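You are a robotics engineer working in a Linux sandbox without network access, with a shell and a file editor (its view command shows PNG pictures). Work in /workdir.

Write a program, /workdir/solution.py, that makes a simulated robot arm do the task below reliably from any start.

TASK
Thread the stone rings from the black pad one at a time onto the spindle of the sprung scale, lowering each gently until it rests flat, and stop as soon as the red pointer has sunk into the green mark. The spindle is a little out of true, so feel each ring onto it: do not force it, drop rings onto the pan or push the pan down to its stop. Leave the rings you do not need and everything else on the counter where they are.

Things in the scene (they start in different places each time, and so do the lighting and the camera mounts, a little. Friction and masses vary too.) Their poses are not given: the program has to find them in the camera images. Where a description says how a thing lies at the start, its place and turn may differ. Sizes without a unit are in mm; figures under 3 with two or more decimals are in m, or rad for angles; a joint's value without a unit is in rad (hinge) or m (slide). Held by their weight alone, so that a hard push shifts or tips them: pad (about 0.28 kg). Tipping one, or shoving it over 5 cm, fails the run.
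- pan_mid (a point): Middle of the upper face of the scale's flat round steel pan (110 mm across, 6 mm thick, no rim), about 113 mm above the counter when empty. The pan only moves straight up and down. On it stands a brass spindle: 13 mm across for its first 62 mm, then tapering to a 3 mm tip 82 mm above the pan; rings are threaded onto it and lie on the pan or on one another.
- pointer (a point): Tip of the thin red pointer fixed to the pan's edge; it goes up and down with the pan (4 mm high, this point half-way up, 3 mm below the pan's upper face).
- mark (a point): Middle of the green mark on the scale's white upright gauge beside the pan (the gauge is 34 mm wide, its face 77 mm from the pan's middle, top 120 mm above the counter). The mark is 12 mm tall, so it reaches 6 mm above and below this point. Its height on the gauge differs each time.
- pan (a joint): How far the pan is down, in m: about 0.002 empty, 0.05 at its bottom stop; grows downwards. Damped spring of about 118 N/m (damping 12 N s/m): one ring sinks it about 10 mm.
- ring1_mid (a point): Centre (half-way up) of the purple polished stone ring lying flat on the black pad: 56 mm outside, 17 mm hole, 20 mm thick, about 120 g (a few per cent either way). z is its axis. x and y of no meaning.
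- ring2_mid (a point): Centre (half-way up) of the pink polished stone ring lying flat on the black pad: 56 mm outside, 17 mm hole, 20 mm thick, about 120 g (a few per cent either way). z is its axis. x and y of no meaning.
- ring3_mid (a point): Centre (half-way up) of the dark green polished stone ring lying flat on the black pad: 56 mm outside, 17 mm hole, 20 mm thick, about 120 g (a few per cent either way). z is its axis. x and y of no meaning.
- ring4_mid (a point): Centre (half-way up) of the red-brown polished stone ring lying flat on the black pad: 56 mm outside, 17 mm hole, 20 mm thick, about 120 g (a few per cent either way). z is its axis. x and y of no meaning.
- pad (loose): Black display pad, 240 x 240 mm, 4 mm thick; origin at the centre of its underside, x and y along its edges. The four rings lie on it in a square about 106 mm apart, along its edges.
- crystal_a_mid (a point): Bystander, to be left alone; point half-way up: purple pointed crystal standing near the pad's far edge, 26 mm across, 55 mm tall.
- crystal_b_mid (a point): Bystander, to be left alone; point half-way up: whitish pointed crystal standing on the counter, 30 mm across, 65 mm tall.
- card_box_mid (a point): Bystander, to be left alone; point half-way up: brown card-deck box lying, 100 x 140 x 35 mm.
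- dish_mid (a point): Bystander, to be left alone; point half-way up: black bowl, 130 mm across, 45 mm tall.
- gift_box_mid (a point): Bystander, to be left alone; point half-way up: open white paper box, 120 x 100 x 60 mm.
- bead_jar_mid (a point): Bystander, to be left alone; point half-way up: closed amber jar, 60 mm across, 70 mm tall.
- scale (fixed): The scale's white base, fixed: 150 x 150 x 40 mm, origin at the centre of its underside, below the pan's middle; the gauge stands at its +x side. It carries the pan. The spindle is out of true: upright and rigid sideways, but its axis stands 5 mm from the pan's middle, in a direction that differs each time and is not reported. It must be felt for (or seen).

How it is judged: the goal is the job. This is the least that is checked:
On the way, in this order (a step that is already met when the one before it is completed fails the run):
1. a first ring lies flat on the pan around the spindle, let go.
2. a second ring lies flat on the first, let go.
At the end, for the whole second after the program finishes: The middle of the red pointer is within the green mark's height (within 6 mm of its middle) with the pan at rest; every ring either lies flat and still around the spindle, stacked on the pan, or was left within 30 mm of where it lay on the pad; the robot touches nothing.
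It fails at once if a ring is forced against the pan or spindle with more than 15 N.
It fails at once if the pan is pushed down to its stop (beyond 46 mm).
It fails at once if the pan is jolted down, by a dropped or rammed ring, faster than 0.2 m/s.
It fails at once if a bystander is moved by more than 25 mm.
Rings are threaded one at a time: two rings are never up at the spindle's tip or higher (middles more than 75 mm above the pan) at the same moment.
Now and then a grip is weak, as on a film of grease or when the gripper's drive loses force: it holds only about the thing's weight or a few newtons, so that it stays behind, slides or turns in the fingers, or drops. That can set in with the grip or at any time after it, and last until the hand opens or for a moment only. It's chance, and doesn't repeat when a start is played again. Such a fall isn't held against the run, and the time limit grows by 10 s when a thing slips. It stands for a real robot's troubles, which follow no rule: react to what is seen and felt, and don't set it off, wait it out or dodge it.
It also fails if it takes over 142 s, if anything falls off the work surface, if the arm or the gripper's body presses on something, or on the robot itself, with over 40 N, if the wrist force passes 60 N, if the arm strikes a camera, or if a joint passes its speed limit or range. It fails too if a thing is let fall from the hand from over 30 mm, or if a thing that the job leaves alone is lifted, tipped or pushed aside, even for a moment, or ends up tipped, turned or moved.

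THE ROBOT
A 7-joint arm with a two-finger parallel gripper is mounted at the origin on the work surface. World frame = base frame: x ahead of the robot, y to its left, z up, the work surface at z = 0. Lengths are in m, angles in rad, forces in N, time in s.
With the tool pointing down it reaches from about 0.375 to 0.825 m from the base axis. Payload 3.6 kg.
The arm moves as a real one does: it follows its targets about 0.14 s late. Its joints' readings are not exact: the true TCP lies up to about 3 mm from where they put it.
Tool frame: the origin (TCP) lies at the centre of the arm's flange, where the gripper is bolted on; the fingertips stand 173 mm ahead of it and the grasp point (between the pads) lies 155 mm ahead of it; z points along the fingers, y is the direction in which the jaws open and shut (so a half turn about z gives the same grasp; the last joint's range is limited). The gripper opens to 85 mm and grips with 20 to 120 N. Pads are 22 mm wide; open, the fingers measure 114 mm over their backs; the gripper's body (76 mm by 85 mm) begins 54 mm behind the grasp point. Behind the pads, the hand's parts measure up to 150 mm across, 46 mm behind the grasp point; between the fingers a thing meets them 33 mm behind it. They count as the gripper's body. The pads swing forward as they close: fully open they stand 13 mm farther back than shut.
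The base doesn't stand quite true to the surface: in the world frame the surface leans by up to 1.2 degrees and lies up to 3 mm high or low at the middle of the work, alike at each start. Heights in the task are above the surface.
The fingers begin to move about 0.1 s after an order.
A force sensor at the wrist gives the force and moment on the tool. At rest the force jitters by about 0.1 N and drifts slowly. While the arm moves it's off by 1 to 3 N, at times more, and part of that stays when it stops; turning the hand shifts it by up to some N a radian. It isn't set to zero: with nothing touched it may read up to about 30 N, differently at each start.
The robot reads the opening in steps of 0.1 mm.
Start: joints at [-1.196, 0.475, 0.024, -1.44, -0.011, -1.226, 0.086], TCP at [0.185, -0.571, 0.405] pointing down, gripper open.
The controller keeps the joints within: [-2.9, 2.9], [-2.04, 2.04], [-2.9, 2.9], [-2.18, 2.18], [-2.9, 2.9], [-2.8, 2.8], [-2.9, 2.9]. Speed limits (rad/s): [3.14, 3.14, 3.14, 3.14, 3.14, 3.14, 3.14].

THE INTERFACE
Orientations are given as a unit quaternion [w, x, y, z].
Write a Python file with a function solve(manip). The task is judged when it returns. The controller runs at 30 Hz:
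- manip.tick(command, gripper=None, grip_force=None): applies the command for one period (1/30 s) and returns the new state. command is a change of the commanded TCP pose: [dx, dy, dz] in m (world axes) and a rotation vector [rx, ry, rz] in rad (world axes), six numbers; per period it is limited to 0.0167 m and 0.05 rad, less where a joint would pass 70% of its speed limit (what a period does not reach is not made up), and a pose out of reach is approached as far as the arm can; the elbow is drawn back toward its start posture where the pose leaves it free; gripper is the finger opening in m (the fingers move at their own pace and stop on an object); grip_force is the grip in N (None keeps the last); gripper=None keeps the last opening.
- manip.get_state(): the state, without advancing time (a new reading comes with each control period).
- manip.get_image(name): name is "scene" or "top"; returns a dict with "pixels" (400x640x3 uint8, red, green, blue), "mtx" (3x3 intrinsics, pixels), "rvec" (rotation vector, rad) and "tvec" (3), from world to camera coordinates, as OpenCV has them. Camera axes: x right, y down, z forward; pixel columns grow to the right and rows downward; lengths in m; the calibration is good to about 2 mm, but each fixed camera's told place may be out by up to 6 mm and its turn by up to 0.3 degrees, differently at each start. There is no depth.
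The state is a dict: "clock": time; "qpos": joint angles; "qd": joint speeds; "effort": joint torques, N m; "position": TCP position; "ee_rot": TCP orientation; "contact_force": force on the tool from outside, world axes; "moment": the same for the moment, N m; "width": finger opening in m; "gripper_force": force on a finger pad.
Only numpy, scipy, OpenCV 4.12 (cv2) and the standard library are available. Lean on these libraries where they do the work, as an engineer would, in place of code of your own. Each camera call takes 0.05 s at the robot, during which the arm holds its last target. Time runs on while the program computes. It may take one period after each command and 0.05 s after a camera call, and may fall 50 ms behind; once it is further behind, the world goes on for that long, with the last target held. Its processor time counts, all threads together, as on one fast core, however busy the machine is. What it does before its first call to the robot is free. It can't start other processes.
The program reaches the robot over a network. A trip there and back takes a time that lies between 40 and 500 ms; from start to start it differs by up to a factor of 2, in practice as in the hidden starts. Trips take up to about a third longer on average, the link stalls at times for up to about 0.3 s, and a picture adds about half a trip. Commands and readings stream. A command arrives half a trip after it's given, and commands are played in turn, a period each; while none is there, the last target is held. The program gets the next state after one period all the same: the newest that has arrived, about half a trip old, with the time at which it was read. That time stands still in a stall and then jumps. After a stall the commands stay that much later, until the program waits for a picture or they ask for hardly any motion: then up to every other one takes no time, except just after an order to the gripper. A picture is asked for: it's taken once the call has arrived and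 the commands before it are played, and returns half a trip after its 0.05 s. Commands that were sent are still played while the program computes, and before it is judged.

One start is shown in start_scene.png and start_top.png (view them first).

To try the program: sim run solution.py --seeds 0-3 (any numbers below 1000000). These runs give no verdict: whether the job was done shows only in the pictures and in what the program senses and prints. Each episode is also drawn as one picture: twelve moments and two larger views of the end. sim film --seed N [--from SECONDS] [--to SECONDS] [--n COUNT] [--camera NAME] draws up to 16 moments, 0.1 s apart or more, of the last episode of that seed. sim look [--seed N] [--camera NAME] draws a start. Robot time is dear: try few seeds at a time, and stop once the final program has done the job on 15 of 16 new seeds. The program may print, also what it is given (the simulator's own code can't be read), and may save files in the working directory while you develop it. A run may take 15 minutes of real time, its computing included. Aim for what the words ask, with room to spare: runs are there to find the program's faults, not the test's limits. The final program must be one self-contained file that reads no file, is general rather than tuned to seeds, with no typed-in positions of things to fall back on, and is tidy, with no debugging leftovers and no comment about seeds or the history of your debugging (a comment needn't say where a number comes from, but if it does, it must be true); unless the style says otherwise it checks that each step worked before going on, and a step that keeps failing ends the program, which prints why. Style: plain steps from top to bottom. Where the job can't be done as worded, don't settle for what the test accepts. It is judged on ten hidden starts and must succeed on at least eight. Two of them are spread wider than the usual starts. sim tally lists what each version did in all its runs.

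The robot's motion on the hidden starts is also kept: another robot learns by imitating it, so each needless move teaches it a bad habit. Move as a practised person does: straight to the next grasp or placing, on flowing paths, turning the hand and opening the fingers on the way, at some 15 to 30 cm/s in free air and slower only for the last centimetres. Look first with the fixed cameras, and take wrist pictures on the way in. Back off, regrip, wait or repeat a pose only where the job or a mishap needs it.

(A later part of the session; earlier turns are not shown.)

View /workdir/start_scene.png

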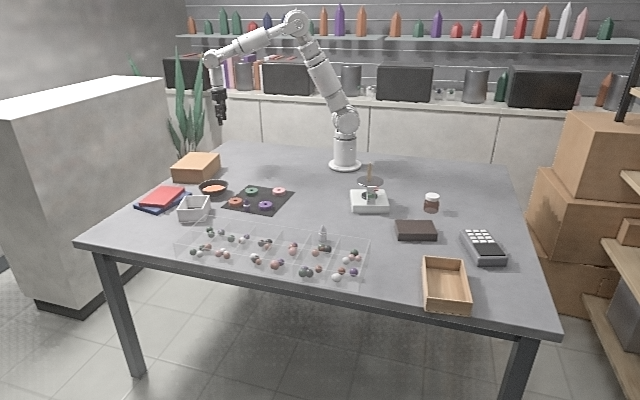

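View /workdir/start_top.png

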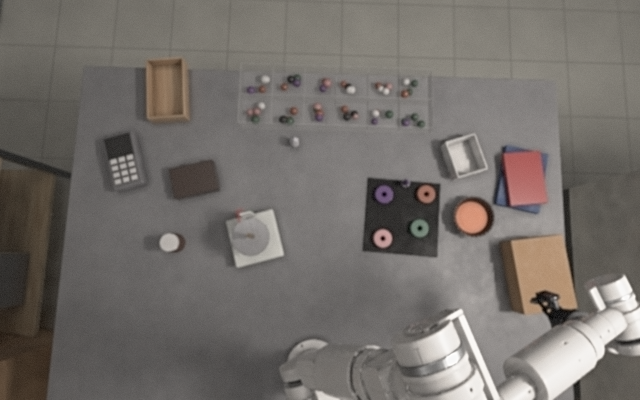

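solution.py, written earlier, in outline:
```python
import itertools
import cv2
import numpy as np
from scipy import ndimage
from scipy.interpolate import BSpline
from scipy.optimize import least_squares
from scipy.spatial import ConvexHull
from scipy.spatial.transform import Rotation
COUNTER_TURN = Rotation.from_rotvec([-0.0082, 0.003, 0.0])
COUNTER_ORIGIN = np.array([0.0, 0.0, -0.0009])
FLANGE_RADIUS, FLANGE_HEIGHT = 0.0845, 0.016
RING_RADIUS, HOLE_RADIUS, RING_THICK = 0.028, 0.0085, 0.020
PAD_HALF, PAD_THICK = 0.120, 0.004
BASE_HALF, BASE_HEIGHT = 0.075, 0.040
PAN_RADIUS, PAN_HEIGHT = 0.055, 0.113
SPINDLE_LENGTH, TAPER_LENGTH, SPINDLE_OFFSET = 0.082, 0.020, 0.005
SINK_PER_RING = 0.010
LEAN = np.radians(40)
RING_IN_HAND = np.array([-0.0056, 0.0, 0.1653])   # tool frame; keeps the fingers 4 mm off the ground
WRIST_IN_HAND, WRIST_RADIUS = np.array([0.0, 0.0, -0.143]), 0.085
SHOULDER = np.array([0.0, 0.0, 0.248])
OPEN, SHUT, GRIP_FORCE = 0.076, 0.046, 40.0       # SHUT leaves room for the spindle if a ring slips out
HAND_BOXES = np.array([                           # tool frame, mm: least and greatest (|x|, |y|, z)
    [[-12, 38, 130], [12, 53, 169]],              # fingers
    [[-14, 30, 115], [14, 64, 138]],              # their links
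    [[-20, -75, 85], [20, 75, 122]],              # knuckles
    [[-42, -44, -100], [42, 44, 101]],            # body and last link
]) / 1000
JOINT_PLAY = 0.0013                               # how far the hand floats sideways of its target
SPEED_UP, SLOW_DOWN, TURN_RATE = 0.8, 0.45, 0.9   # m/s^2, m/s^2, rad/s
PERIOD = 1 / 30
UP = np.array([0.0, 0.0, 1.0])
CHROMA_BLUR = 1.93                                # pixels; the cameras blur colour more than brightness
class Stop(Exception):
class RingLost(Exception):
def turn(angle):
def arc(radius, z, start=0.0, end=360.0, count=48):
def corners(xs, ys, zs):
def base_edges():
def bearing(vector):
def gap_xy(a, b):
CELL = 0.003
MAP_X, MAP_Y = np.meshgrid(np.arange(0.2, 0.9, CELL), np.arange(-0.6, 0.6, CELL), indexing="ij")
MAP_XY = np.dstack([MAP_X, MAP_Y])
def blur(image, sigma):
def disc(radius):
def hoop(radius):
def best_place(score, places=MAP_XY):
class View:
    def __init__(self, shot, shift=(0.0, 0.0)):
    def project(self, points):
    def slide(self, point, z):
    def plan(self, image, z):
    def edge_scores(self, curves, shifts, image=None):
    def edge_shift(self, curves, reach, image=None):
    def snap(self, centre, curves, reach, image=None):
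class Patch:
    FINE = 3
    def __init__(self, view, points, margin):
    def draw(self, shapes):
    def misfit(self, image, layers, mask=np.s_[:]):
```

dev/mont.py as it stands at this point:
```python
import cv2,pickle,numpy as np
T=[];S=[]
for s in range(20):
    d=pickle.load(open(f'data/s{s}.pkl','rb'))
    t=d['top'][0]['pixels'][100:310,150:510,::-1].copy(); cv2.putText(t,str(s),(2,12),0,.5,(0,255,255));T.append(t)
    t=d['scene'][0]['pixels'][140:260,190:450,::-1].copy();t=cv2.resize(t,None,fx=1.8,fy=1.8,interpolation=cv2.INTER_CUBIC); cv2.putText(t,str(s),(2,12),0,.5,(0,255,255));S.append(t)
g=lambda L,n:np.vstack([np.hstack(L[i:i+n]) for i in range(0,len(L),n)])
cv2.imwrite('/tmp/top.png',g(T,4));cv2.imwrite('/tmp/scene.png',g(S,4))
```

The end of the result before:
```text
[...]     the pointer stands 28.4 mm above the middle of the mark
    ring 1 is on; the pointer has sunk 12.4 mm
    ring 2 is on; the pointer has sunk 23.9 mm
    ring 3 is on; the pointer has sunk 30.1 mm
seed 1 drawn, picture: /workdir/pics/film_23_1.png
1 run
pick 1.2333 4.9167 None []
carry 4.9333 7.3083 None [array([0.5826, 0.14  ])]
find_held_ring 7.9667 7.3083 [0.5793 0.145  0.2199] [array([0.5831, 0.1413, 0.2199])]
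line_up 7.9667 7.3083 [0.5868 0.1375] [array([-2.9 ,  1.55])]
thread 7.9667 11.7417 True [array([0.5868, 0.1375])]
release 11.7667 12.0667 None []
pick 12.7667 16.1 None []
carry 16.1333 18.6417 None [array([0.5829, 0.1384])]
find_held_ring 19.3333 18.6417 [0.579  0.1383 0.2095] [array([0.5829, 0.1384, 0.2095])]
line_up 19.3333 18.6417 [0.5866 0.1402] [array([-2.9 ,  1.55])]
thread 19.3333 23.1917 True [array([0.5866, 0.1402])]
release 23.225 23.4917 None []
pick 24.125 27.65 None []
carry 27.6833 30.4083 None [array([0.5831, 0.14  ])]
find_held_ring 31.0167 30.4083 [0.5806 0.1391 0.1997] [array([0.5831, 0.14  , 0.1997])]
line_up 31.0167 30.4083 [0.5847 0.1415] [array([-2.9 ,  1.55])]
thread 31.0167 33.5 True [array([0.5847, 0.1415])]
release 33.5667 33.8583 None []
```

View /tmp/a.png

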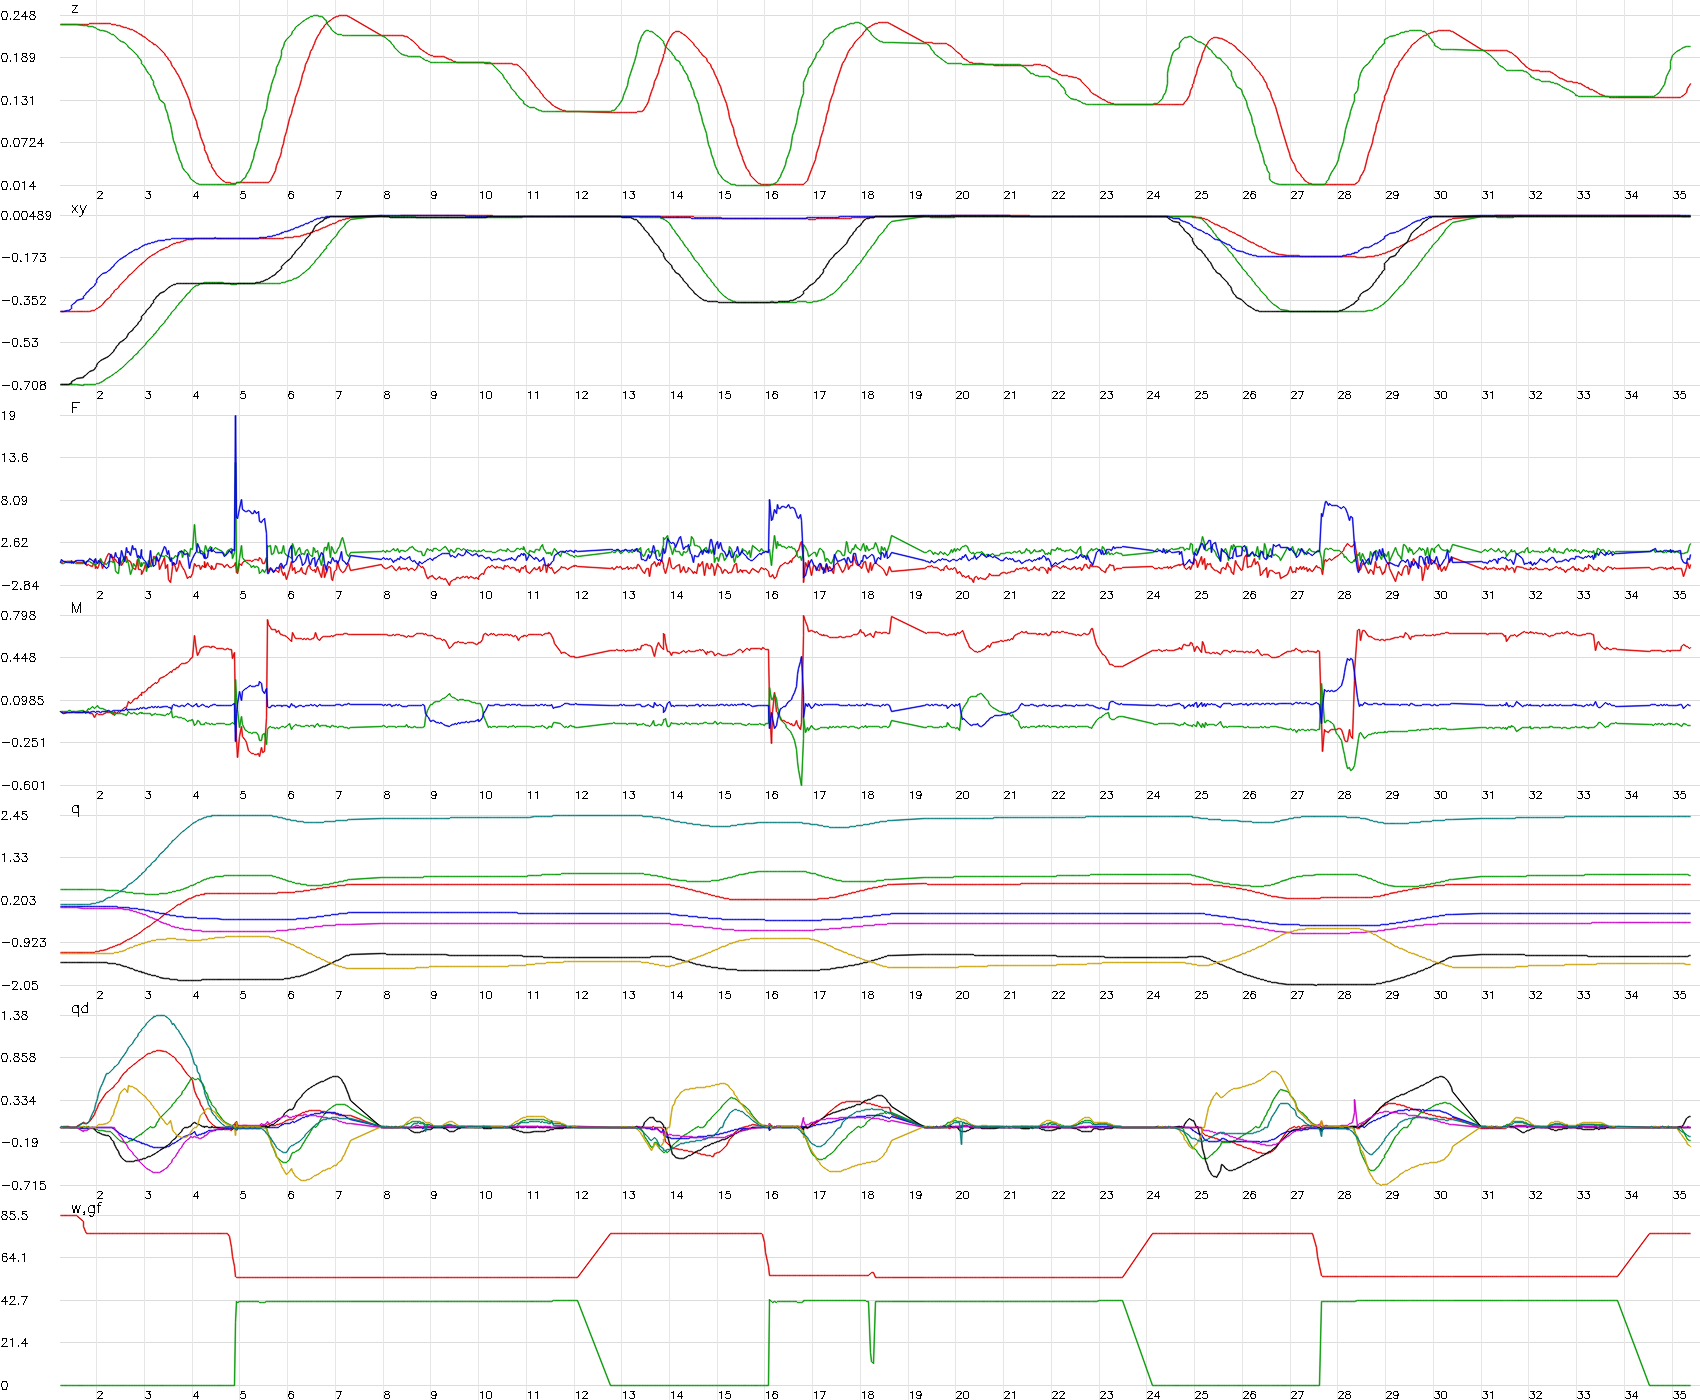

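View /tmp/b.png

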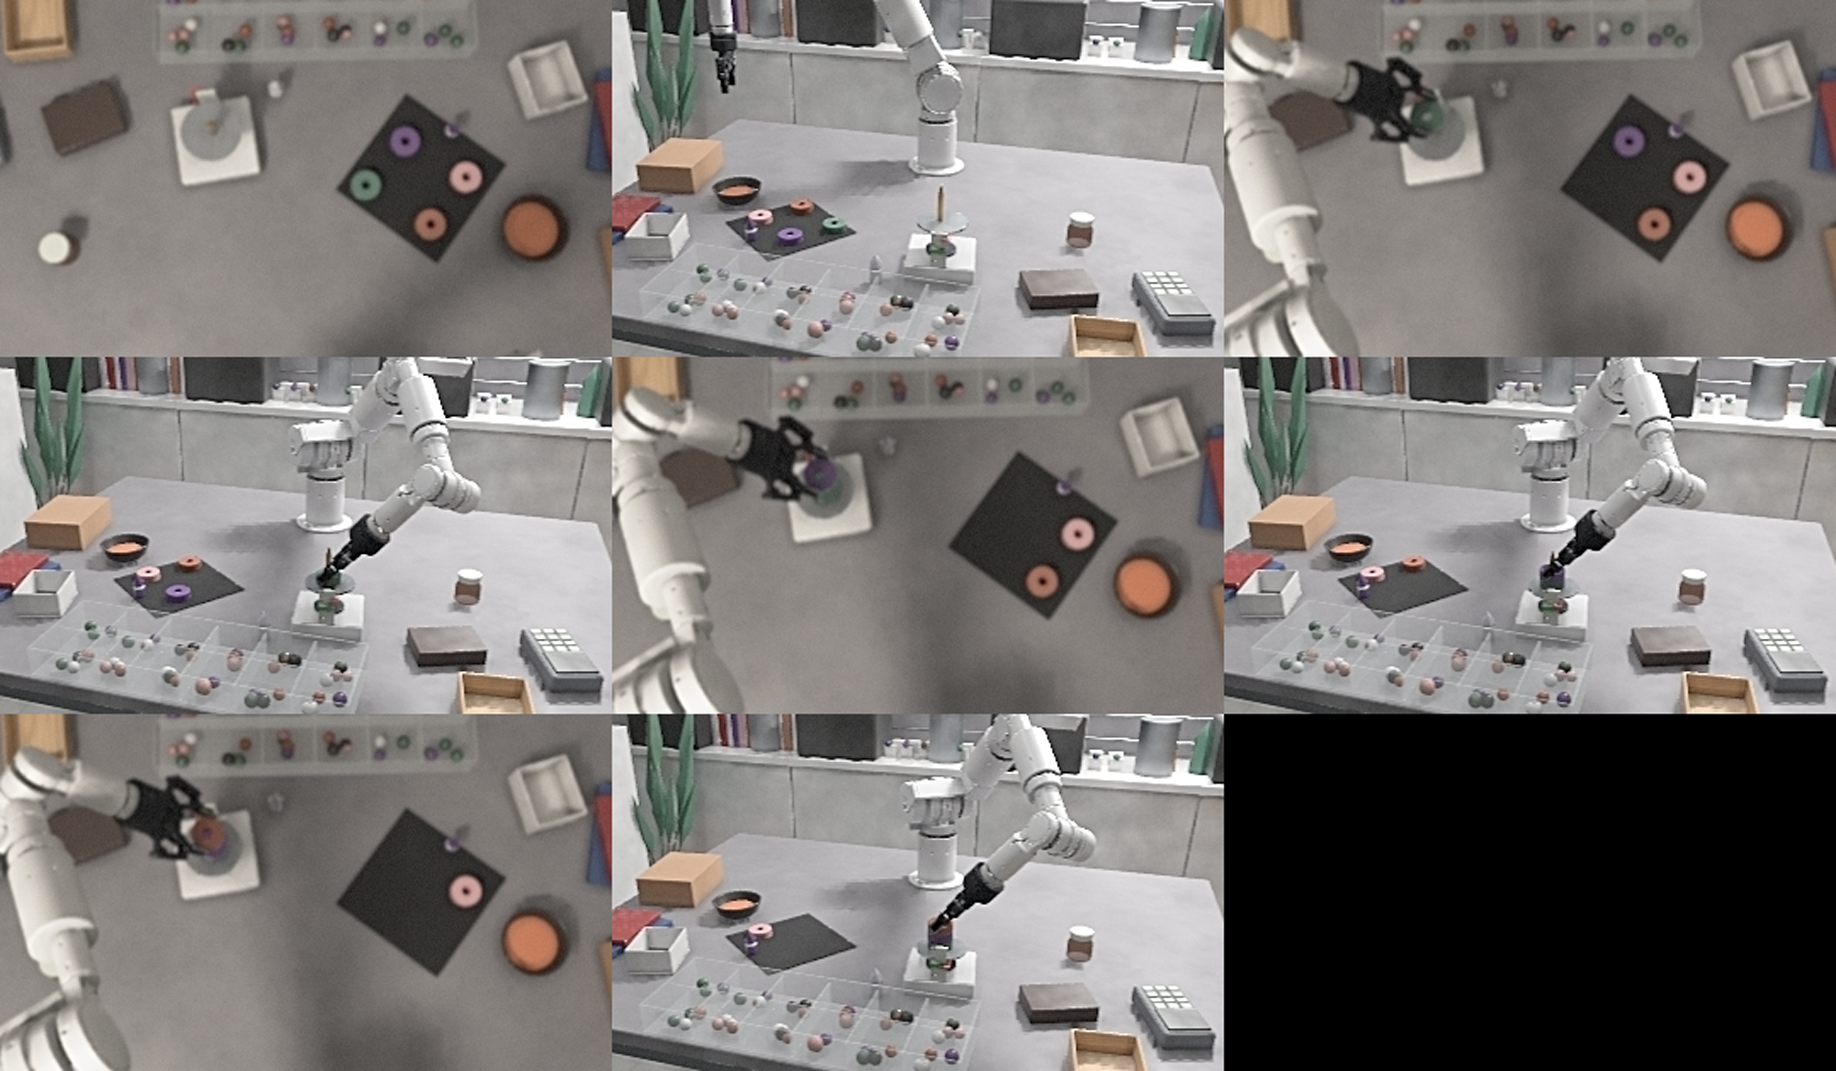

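```bash
cd /workdir; cat > dev/gauge.py <<'E'
import sys,pickle;sys.path[:0]=['.','dev']
from solution import *
np.set_printoptions(precision=1,suppress=True,linewidth=220)
rows=[]
for s in sys.argv[1:]:
    R=pickle.load(open(f'data/r{s}.pkl','rb'));top=View(R['pics'][0][2]);aim_at_robot_base(top);S=[p[2] for p in R['pics'] if p[0]=='scene'];scene=View(S[0])
    scale=Scale(top,scene);g=Gauge(scene,scale);row=[];sk=[]
    for p in S[:5]:
        v=View(p,scene.shift);k=g.sunk(v);sk.append(k*1e3)
        u,w=v.project(scale.place(np.array([.05,0,.115]))).astype(int)
        im=cv2.resize(p['pixels'][w-24:w+20,u-20:u+20,::-1],None,fx=8,fy=8,interpolation=cv2.INTER_CUBIC)
        o=g.fit[0]*g.sideways+g.fit[1]*UP;px=lambda q:((v.project(scale.place(np.array(q))+o)-[u-20,w-24]+.5)*8).astype(np.int32)
        cv2.polylines(im,[px([[.087,.003,g.fit[2]-k],[.087,-.004,g.fit[2]-k]])],False,(255,0,0));cv2.polylines(im,[px([[.0807,-.02,g.fit[3]],[.0807,-.03,g.fit[3]]])],False,(255,0,0));row.append(im)
    print(s,round(g.empty_gap*1e3,1),np.array(sk),g.fit*1e3)
    while len(row)<5:row.append(row[0]*0)
    rows.append(np.hstack(row))
cv2.imwrite('/tmp/a.png',np.vstack(rows[:5]))
E
python3 dev/gauge.py 1
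cat > dev/feel.py <<'E'
import sys,pickle;sys.path[:0]=['.','dev']
from solution import *
np.set_printoptions(precision=1,suppress=True,linewidth=220)
R=pickle.load(open(f'data/r{sys.argv[1]}.pkl','rb'));log=R['log']
for l in log[float(sys.argv[2]).__ceil__()*0:]:
    if float(sys.argv[2])<l['clock']<float(sys.argv[3]) and 'pose' in l:
        if 'z' not in globals():z=l
        lev=Rotation.from_quat(l['ee_rot'],scalar_first=True).apply(RING_IN_HAND);F=l['contact_force']-z['contact_force'];M=l['moment']-z['moment'];ac=np.cross(M,lev)/(lev@lev)
        print(round(l['clock'],2),l['stack'][2],l['pose'][:3]*1e3,l['place']*1e3,F,ac,round(l['width']*1e3,1),round(l['gripper_force']))
E
python3 dev/feel.py 1 8.3 12.1 | awk 'NR%2'; python3 dev/feel.py 1 4.6 5.1;python3 dev/feel.py 1 1 1.4; python3 dev/feel.py 1 18 18.4
```

View /tmp/a.png

```text
1 28.4 [ 0.  12.4 23.9 30.1] [ -1.3   0.8 109.6  81.1]
8.31 w [586.7 137.6 198.4] [583.4 139.9 219.3] [0. 0. 0.] [0. 0. 0.] 54.1 42
8.38 w [586.7 137.6 195. ] [583.5 139.5 219.2] [-0.  -0.2  0.2] [ 0. -0.  0.] 54.1 42
8.47 w [586.8 137.5 192.6] [584.1 138.9 218.5] [ 0.1 -0.3 -0.2] [-0.  -0.1  0.1] 54.1 42
8.53 w [586.8 137.5 191.2] [584.9 138.7 216.6] [-0.1 -0.1  0.1] [ 0. -0.  0.] 54.1 42
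8.58 w [586.8 137.5 191. ] [585.5 138.5 214.4] [ 0.2  0.2 -0.2] [ 0.  -0.1  0. ] 54.1 42
8.65 w [586.8 137.5 191. ] [586.  138.  210.3] [-0.1 -0.1 -0.2] [-0. -0.  0.] 54.1 42
8.73 w [586.8 137.5 191. ] [586.4 137.5 204.3] [ 0.6 -0.4 -0.8] [ 0.  0. -0.] 54.1 42
8.8 w [586.8 137.5 189.7] [586.6 137.  199.8] [ 0.2 -0.4 -0.7] [ 0.   0.1 -0. ] 54.1 42
8.86 w [586.8 137.5 187. ] [586.6 136.6 196.8] [-0.  -0.9 -0.5] [-0.  0. -0.] 54.1 42
8.93 w [586.2 137.1 184.5] [586.6 136.7 194.5] [-1.2  0.1 -0.2] [-1.   0.   0.1] 54.1 42
8.97 w [585.6 136.8 183.1] [586.6 136.8 193.3] [-0.9 -0.2 -0. ] [-1.2  0.1  0.2] 54.1 42
9.03 w [585.3 136.7 182.8] [586.6 136.8 191.6] [-0.7 -0.3 -0.3] [-1.4  0.1  0.2] 54.1 42
9.12 w [585.1 136.7 182.8] [586.6 136.9 190.7] [-1.3  0.   0.1] [-1.5 -0.   0.3] 54.1 42
9.19 w [585.1 136.9 182.8] [586.6 137.1 190.5] [-1.  -0.2  0.4] [-1.5 -0.   0.3] 54.1 42
9.21 w [585.1 137.1 182.8] [586.6 137.2 190.5] [-1.2 -0.2  0.5] [-1.5 -0.   0.3] 54.1 42
9.28 w [585.1 137.2 182.8] [586.6 137.4 190. ] [-1.2  0.2  0.6] [-1.7 -0.1  0.3] 54.1 42
9.38 w [585.1 137.5 182.8] [586.4 137.9 187.1] [-2.  -0.5  0.6] [-1.9 -0.4  0.6] 54.1 42
9.45 w [584.9 137.6 182.8] [585.8 137.9 184.8] [-1.4 -0.2  0.3] [-1.7 -0.3  0.5] 54.1 42
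9.51 w [584.5 137.7 182.8] [585.4 137.8 183.4] [-1.3 -0.3  0.1] [-1.7 -0.2  0.4] 54.1 42
9.57 w [584.1 137.7 182.8] [585.1 137.7 182.6] [-1.   0.1  0.6] [-1.5 -0.1  0.4] 54.1 42
9.64 w [583.7 137.7 182.8] [584.9 137.7 182.4] [-1.  -0.2  0.4] [-1.6 -0.2  0.4] 54.1 42
9.71 w [583.5 137.7 182.8] [584.9 137.7 182.3] [-1.  -0.   0.5] [-1.6 -0.2  0.4] 54.1 42
9.77 w [583.4 137.7 182.8] [584.8 137.7 182.2] [-0.8 -0.1  0.7] [-1.5 -0.2  0.4] 54.1 42
9.83 w [583.3 137.7 182.8] [584.7 137.7 182.1] [-0.9 -0.1  0.4] [-1.5 -0.2  0.4] 54.1 42
9.93 w [583.3 137.7 182.8] [584.7 137.7 182.1] [-1.1 -0.2  0.5] [-1.4 -0.3  0.4] 54.1 42
9.99 w [583.2 137.7 182.8] [584.6 137.7 182.1] [-1.2 -0.3  0.2] [-1.3 -0.2  0.4] 54.1 42
10.04 w [583.2 137.7 182.8] [584.6 137.8 182.1] [-0.6 -0.4  0.4] [-1.3 -0.2  0.4] 54.1 42
10.11 w [583.1 137.7 182.8] [584.3 137.8 181.8] [-0.6 -0.   0.2] [-0.7  0.1  0. ] 54.1 42
10.2 w [583.  138.1 182.8] [584.  137.8 181.5] [ 0.5 -0.3  0.1] [ 0. -0.  0.] 54.1 42
10.27 w [582.9 138.2 181.5] [583.6 137.7 181.3] [ 0.5 -0.3 -0.3] [ 0.  0. -0.] 54.1 42
10.32 w [582.9 138.3 178.4] [583.4 137.7 181.2] [ 0.4 -0.4 -0.2] [-0.  0. -0.] 54.1 42
10.38 w [582.9 138.3 173.5] [583.3 137.6 181.1] [ 0.4 -0.3 -0.2] [ 0. -0.  0.] 54.1 42
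10.46 w [582.9 138.3 168.2] [583.1 137.6 181. ] [ 0.2 -0.1 -0.2] [-0.  0. -0.] 54.1 42
10.53 w [582.9 138.3 162.8] [583.  137.5 181. ] [ 0.  -0.3 -0.3] [-0. -0.  0.] 54.1 42
10.58 w [582.9 138.4 157.5] [582.9 137.5 181. ] [ 0.4 -0.3 -0.2] [ 0.  0. -0.] 54.1 42
10.65 w [582.9 138.4 152.2] [582.9 137.4 180.9] [ 0.3 -0.2 -0.1] [ 0. -0.  0.] 54.1 42
10.7 w [582.9 138.4 146.8] [583.  137.4 180.6] [ 0.2 -0.3  0.1] [ 0. -0.  0.] 54.1 42
10.77 w [582.9 138.4 141.5] [583.1 137.4 179.8] [ 0.1 -0.2 -0.3] [ 0. -0.  0.] 54.1 42
10.83 w [582.9 138.4 136.2] [583.3 137.5 178. ] [-0.   0.   0.3] [ 0.  -0.2  0.2] 54.1 42
10.9 w [582.9 138.4 130.8] [583.2 137.9 174.3] [0.3 0.  0.5] [-0.  -0.1  0.1] 54.1 42
10.94 w [582.9 138.4 126.5] [583.1 138.  171.2] [0.3 0.4 0.6] [-0. -0.  0.] 54.1 42
11.01 w [582.9 138.4 123.5] [583.  138.2 165.8] [-0.2 -0.4 -0.4] [-0.  -0.1  0. ] 54.1 42
11.07 w [582.9 138.4 121.2] [582.9 138.3 160.2] [-0.5 -0.2  0.4] [-0.  0. -0.] 54.1 42
11.2 w [582.9 138.4 118.8] [582.8 138.4 149.7] [ 0.  -0.1  0.1] [ 0.  0. -0.] 54.1 42
11.27 w [582.9 138.4 116.6] [582.8 138.4 144.3] [ 0.4 -0.2 -0.4] [-0.  0. -0.] 54.1 42
11.33 w [582.9 138.4 115.2] [582.8 138.4 138.9] [ 0.   0.6 -0.2] [-0. -0.  0.] 54.1 42
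11.4 w [582.9 138.4 115. ] [582.7 138.3 133.6] [ 0.6 -0.4 -1. ] [ 0.  0. -0.] 54.1 42
11.47 w [582.9 138.4 115. ] [582.7 138.3 128.9] [ 0.7 -0.4 -1. ] [ 0.1  0.1 -0. ] 54.1 42
11.47 w [582.9 138.4 115. ] [582.7 138.3 128.3] [ 0.4 -0.6 -1. ] [-0.   0.1 -0.1] 54.1 42
11.5 w [582.9 138.4 115. ] [582.7 138.2 126.9] [ 0.1 -0.4 -0.8] [-0.  0. -0.] 54.1 42
11.57 w [582.9 138.4 115. ] [582.7 138.2 123.8] [-0.2 -0.2 -0.2] [-0.2 -0.2  0.2] 54.1 42
11.72 w [582.9 138.4 115. ] [582.8 138.1 118.3] [ 0.1 -0.9  0.8] [-0.2 -0.6  0.5] 54.1 42
11.77 release [582.9 138.4 115. ] [582.8 138.1 116.8] [ 0.3 -0.3  0.9] [-0.  -0.7  0.5] 54.1 42
11.83 release [582.9 138.4 115. ] [582.8 138.1 115.5] [ 0.2 -0.5  1. ] [ 0.1 -0.8  0.6] 54.1 42
11.93 release [582.9 138.4 115. ] [582.8 138.2 114.8] [ 0.3 -0.8  1. ] [-0.  -0.9  0.7] 54.1 42
12.0 release [582.9 138.4 115. ] [582.8 138.2 114.6] [ 0.5 -1.1  0.7] [ 0.  -0.9  0.7] 54.1 42
12.03 release [582.9 138.4 115. ] [582.8 138.3 114.6] [ 0.5 -0.8  1. ] [ 0.1 -0.9  0.7] 54.1 42
4.64 pick [ 489.7 -140.    14. ] [ 490.4 -138.6   20.1] [0. 0. 0.] [0. 0. 0.] 76.0 0
4.67 pick [ 489.7 -140.    14. ] [ 490.2 -139.3   18.9] [-0.4 -0.3 -0.5] [ 0. -0.  0.] 76.0 0
4.71 pick [ 489.7 -140.    14. ] [ 489.9 -140.1   18. ] [-0.1 -0.5 -0.4] [ 0. -0.  0.] 76.0 0
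4.74 pick [ 489.7 -140.    14. ] [ 489.6 -141.    17.4] [ 0.   0.2 -0.1] [ 0. -0.  0.] 76.0 0
4.78 pick [ 489.7 -140.    14. ] [ 489.4 -141.8   17. ] [-0.3  0.3  0.2] [ 0. -0.  0.] 74.7 0
4.82 pick [ 489.7 -140.    14. ] [ 489.  -143.    16.7] [-0.4  0.5 -0.1] [ 0. -0.  0.] 69.1 0
4.85 pick [ 489.7 -140.    14. ] [ 488.8 -143.8   16.7] [-0.3 -0.9  0.3] [ 0.  -0.4  0.3] 64.4 0
4.88 pick [ 489.7 -140.    14. ] [ 488.9 -143.6   16.6] [-0.2 -0.1  0.2] [ 0.1 -0.2  0.1] 59.5 0
4.92 pick [ 489.7 -140.    14. ] [ 489.1 -143.3   16.6] [ 0.3 11.5 17.7] [-2.8 -2.3  2.3] 54.7 31
4.93 carry [ 489.3 -142.    16.8] [ 489.2 -143.    16.8] [-1.1 -1.5  4.5] [-1.3 -3.4  2.9] 54.1 42
4.96 carry [ 489.3 -142.    17.3] [ 489.2 -142.9   16.9] [-1.2 -2.7  4.3] [-0.5 -4.2  3.4] 54.1 42
4.99 carry [ 489.3 -142.    18.1] [ 489.2 -142.9   16.9] [ 0.1 -0.9  5.7] [ 0.6 -3.5  2.7] 54.1 42
5.03 carry [ 489.3 -142.    19.5] [ 489.2 -142.9   16.8] [-0.1  0.9  6.8] [-0.1 -3.1  2.4] 54.1 42
5.06 carry [ 489.4 -142.    21.5] [ 489.2 -142.9   16.9] [ 0.3 -0.7  5.5] [ 0.5 -3.5  2.7] 54.1 42
1.23 pick [ 182.9 -566.2  234.6] [ 182.6 -566.4  234.6] [0. 0. 0.] [-0.  0.  0.] 85.5 0
1.27 pick [ 183.5 -566.   234.6] [ 182.6 -566.4  234.6] [ 0.1 -0.1  0.4] [-0. -0. -0.] 85.5 0
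1.3 pick [ 184.4 -565.5  234.6] [ 182.6 -566.4  234.6] [ 0.2 -0.1  0.2] [-0. -0. -0.] 85.5 0
1.38 pick [ 185.8 -564.8  234.6] [ 182.6 -566.4  234.6] [0.2 0.2 0.1] [-0. -0. -0.] 85.5 0
18.02 carry [582.2 110.8 235.8] [576.8 -44.9 220.1] [0. 0. 0.] [0. 0. 0.] 54.8 42
18.03 carry [582.3 116.9 234.8] [577.  -40.5 221.4] [ 0.3  0.4 -0.1] [ 0. -0.  0.] 54.8 42
18.07 carry [582.5 122.4 233.4] [577.3 -31.5 224.1] [0.9 0.7 0.7] [ 0.  0. -0.] 54.8 42
18.1 carry [582.6 127.  231.5] [577.6 -22.5 226.6] [ 1.  -0.3  0.7] [-0.  -0.2  0.1] 54.8 42
18.13 carry [582.7 130.7 229.2] [578.  -13.4 228.7] [0.1 0.5 0.3] [ 0.1 -0.2  0.1] 54.8 42
18.17 carry [582.8 133.6 226.6] [578.2  -4.3 230.3] [-0.5 -0.3  0.4] [ 0.  -0.1  0.1] 54.8 42
18.2 carry [582.8 135.7 223.8] [578.5   4.8 231.7] [ 0.8 -0.1  0.7] [ 0. -0.  0.] 56.0 16
18.23 carry [582.9 137.  220.9] [578.7  13.9 233. ] [-0.2  0.1  0.8] [ 0.  -0.1  0.1] 56.4 12
18.27 carry [582.9 137.8 218.2] [579.   23.  234.1] [ 0.6 -0.   0.7] [-0.  -0.2  0.2] 56.4 11
18.32 carry [582.9 138.1 215.8] [579.4  36.8 235.4] [ 0.9  0.8 -0.3] [-0.  0. -0.] 54.3 42
18.35 carry [582.9 138.3 213.9] [579.6  45.8 236.1] [0.6 0.2 0.3] [-0. -0.  0.] 54.1 42
18.38 carry [582.9 138.3 212.5] [579.9  54.8 236.7] [ 0.4 -0.3  0.4] [-0. -0.  0.] 54.1 42
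```

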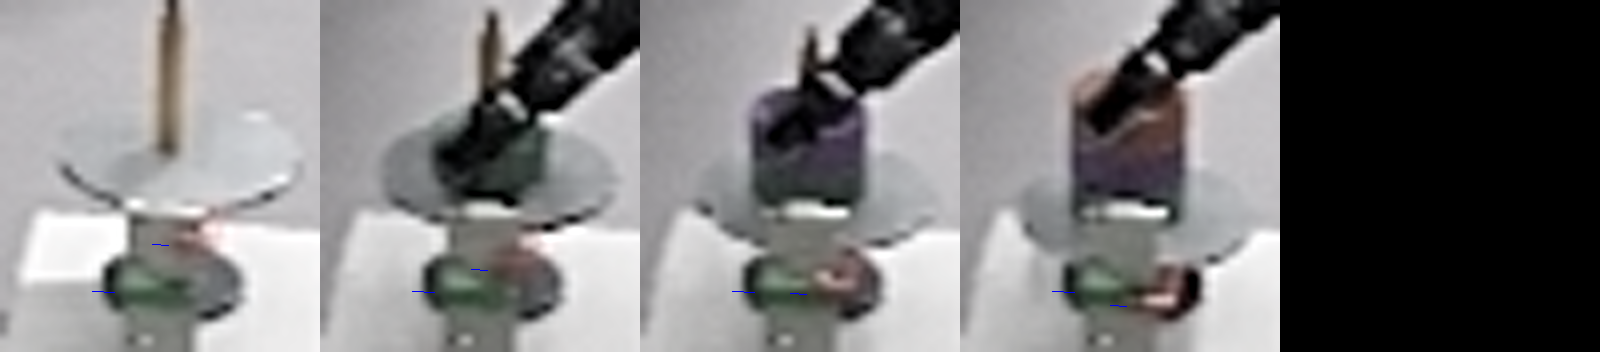

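```bash
cd /workdir; cat > dev/t10.py <<'E'
import sys,pickle;sys.path[:0]=['.','dev']
from solution import *
np.set_printoptions(precision=2,suppress=True,linewidth=220)
ims=[]
for s in range(20):
    d=pickle.load(open(f'data/s{s}.pkl','rb'));top,scene=View(d['top'][0]),View(d['scene'][0]);aim_at_robot_base(top);scale=Scale(top,scene);g=Gauge(scene,scale)
    o=g.fit[0]*g.sideways+g.fit[1]*UP;pr=lambda q:scene.project(scale.place(np.array(q))+o)
    a=pr([.087,.01,g.fit[2]]);b=pr([.0807,-.003,g.fit[3]]);mm=1/(pr([.08,0,.08])-pr([.08,0,.081]))[1]
    S=DBG[-1].copy();S[gap_xy(MAP_XY,best_place(S))<.03]=0
    print(s,round(g.empty_gap*1e3,1),'px',round(g.empty_gap*1e3/mm,2),round(mm,2),round(a[1]%1,2),round(b[1]%1,2),best_place(S),S.max())
    u,w=b.astype(int);im=cv2.resize(d['scene'][0]['pixels'][w-14:w+8,u-8:u+14,::-1],None,fx=16,fy=16,interpolation=cv2.INTER_NEAREST)
    px=lambda q:((pr(q)-[u-8,w-14]+.5)*16).astype(np.int32)
    for q in ([[.087,.003,g.fit[2]-.002],[.087,.021,g.fit[2]-.002],[.087,.021,g.fit[2]+.002],[.087,.003,g.fit[2]+.002]],[[.0807,-.0175,g.fit[3]-.006],[.0807,.0115,g.fit[3]-.006],[.0807,.0115,g.fit[3]+.006],[.0807,-.0175,g.fit[3]+.006]],[[.0757,-.017,.12],[.0757,.017,.12]]):cv2.polylines(im,[px(q)],True,(255,0,0))
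    cv2.putText(im,f'{s} {g.empty_gap*1e3:.1f}',(2,16),0,.6,(0,0,255),2);ims.append(im)
cv2.imwrite('/tmp/a.png',np.vstack([np.hstack(ims[i:i+5]) for i in range(0,20,5)]))
E
python3 dev/t10.py
```

View /tmp/a.png

```text
0 21.9 px 5.11 4.29 0.91 0.4 [ 0.76 -0.07] 0.5012275
1 28.7 px 7.2 3.98 0.28 0.45 [0.64 0.17] 0.62978375
2 28.6 px 6.74 4.25 0.96 0.2 [0.75 0.2 ] 0.35119444
3 23.0 px 5.56 4.14 0.45 0.93 [0.83 0.11] 0.67313665
4 20.0 px 4.67 4.3 0.17 0.34 [ 0.84 -0.17] 0.38361216
5 27.6 px 6.84 4.04 0.66 0.87 [0.63 0.22] 0.66762865
6 22.0 px 5.41 4.06 0.11 0.05 [0.63 0.23] 0.5823497
7 31.9 px 7.91 4.03 0.01 0.48 [0.55 0.33] 0.43787047
8 27.6 px 6.61 4.17 0.45 0.43 [0.57 0.17] 0.5112343
9 16.1 px 3.95 4.09 0.96 0.09 [0.58 0.26] 0.62704545
10 22.9 px 5.46 4.18 0.21 0.12 [0.82 0.17] 0.40246964
11 31.7 px 7.4 4.28 0.24 0.11 [0.75 0.2 ] 0.36128056
12 22.6 px 5.39 4.2 0.39 0.17 [0.55 0.28] 0.59342605
13 22.1 px 5.36 4.13 0.41 0.32 [0.61 0.23] 0.578199
14 20.3 px 4.86 4.17 0.21 0.34 [0.55 0.29] 0.4624901
15 22.1 px 5.37 4.12 0.63 0.31 [0.6  0.15] 0.42727423
16 19.7 px 4.83 4.08 0.14 0.64 [0.6  0.26] 0.6807157
17 26.8 px 6.51 4.11 0.6 0.75 [0.61 0.2 ] 0.77022815
18 22.8 px 5.74 3.98 0.07 0.08 [ 0.76 -0.07] 0.5356032
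19 22.2 px 5.35 4.14 0.08 0.79 [0.6  0.23] 0.46185246
```

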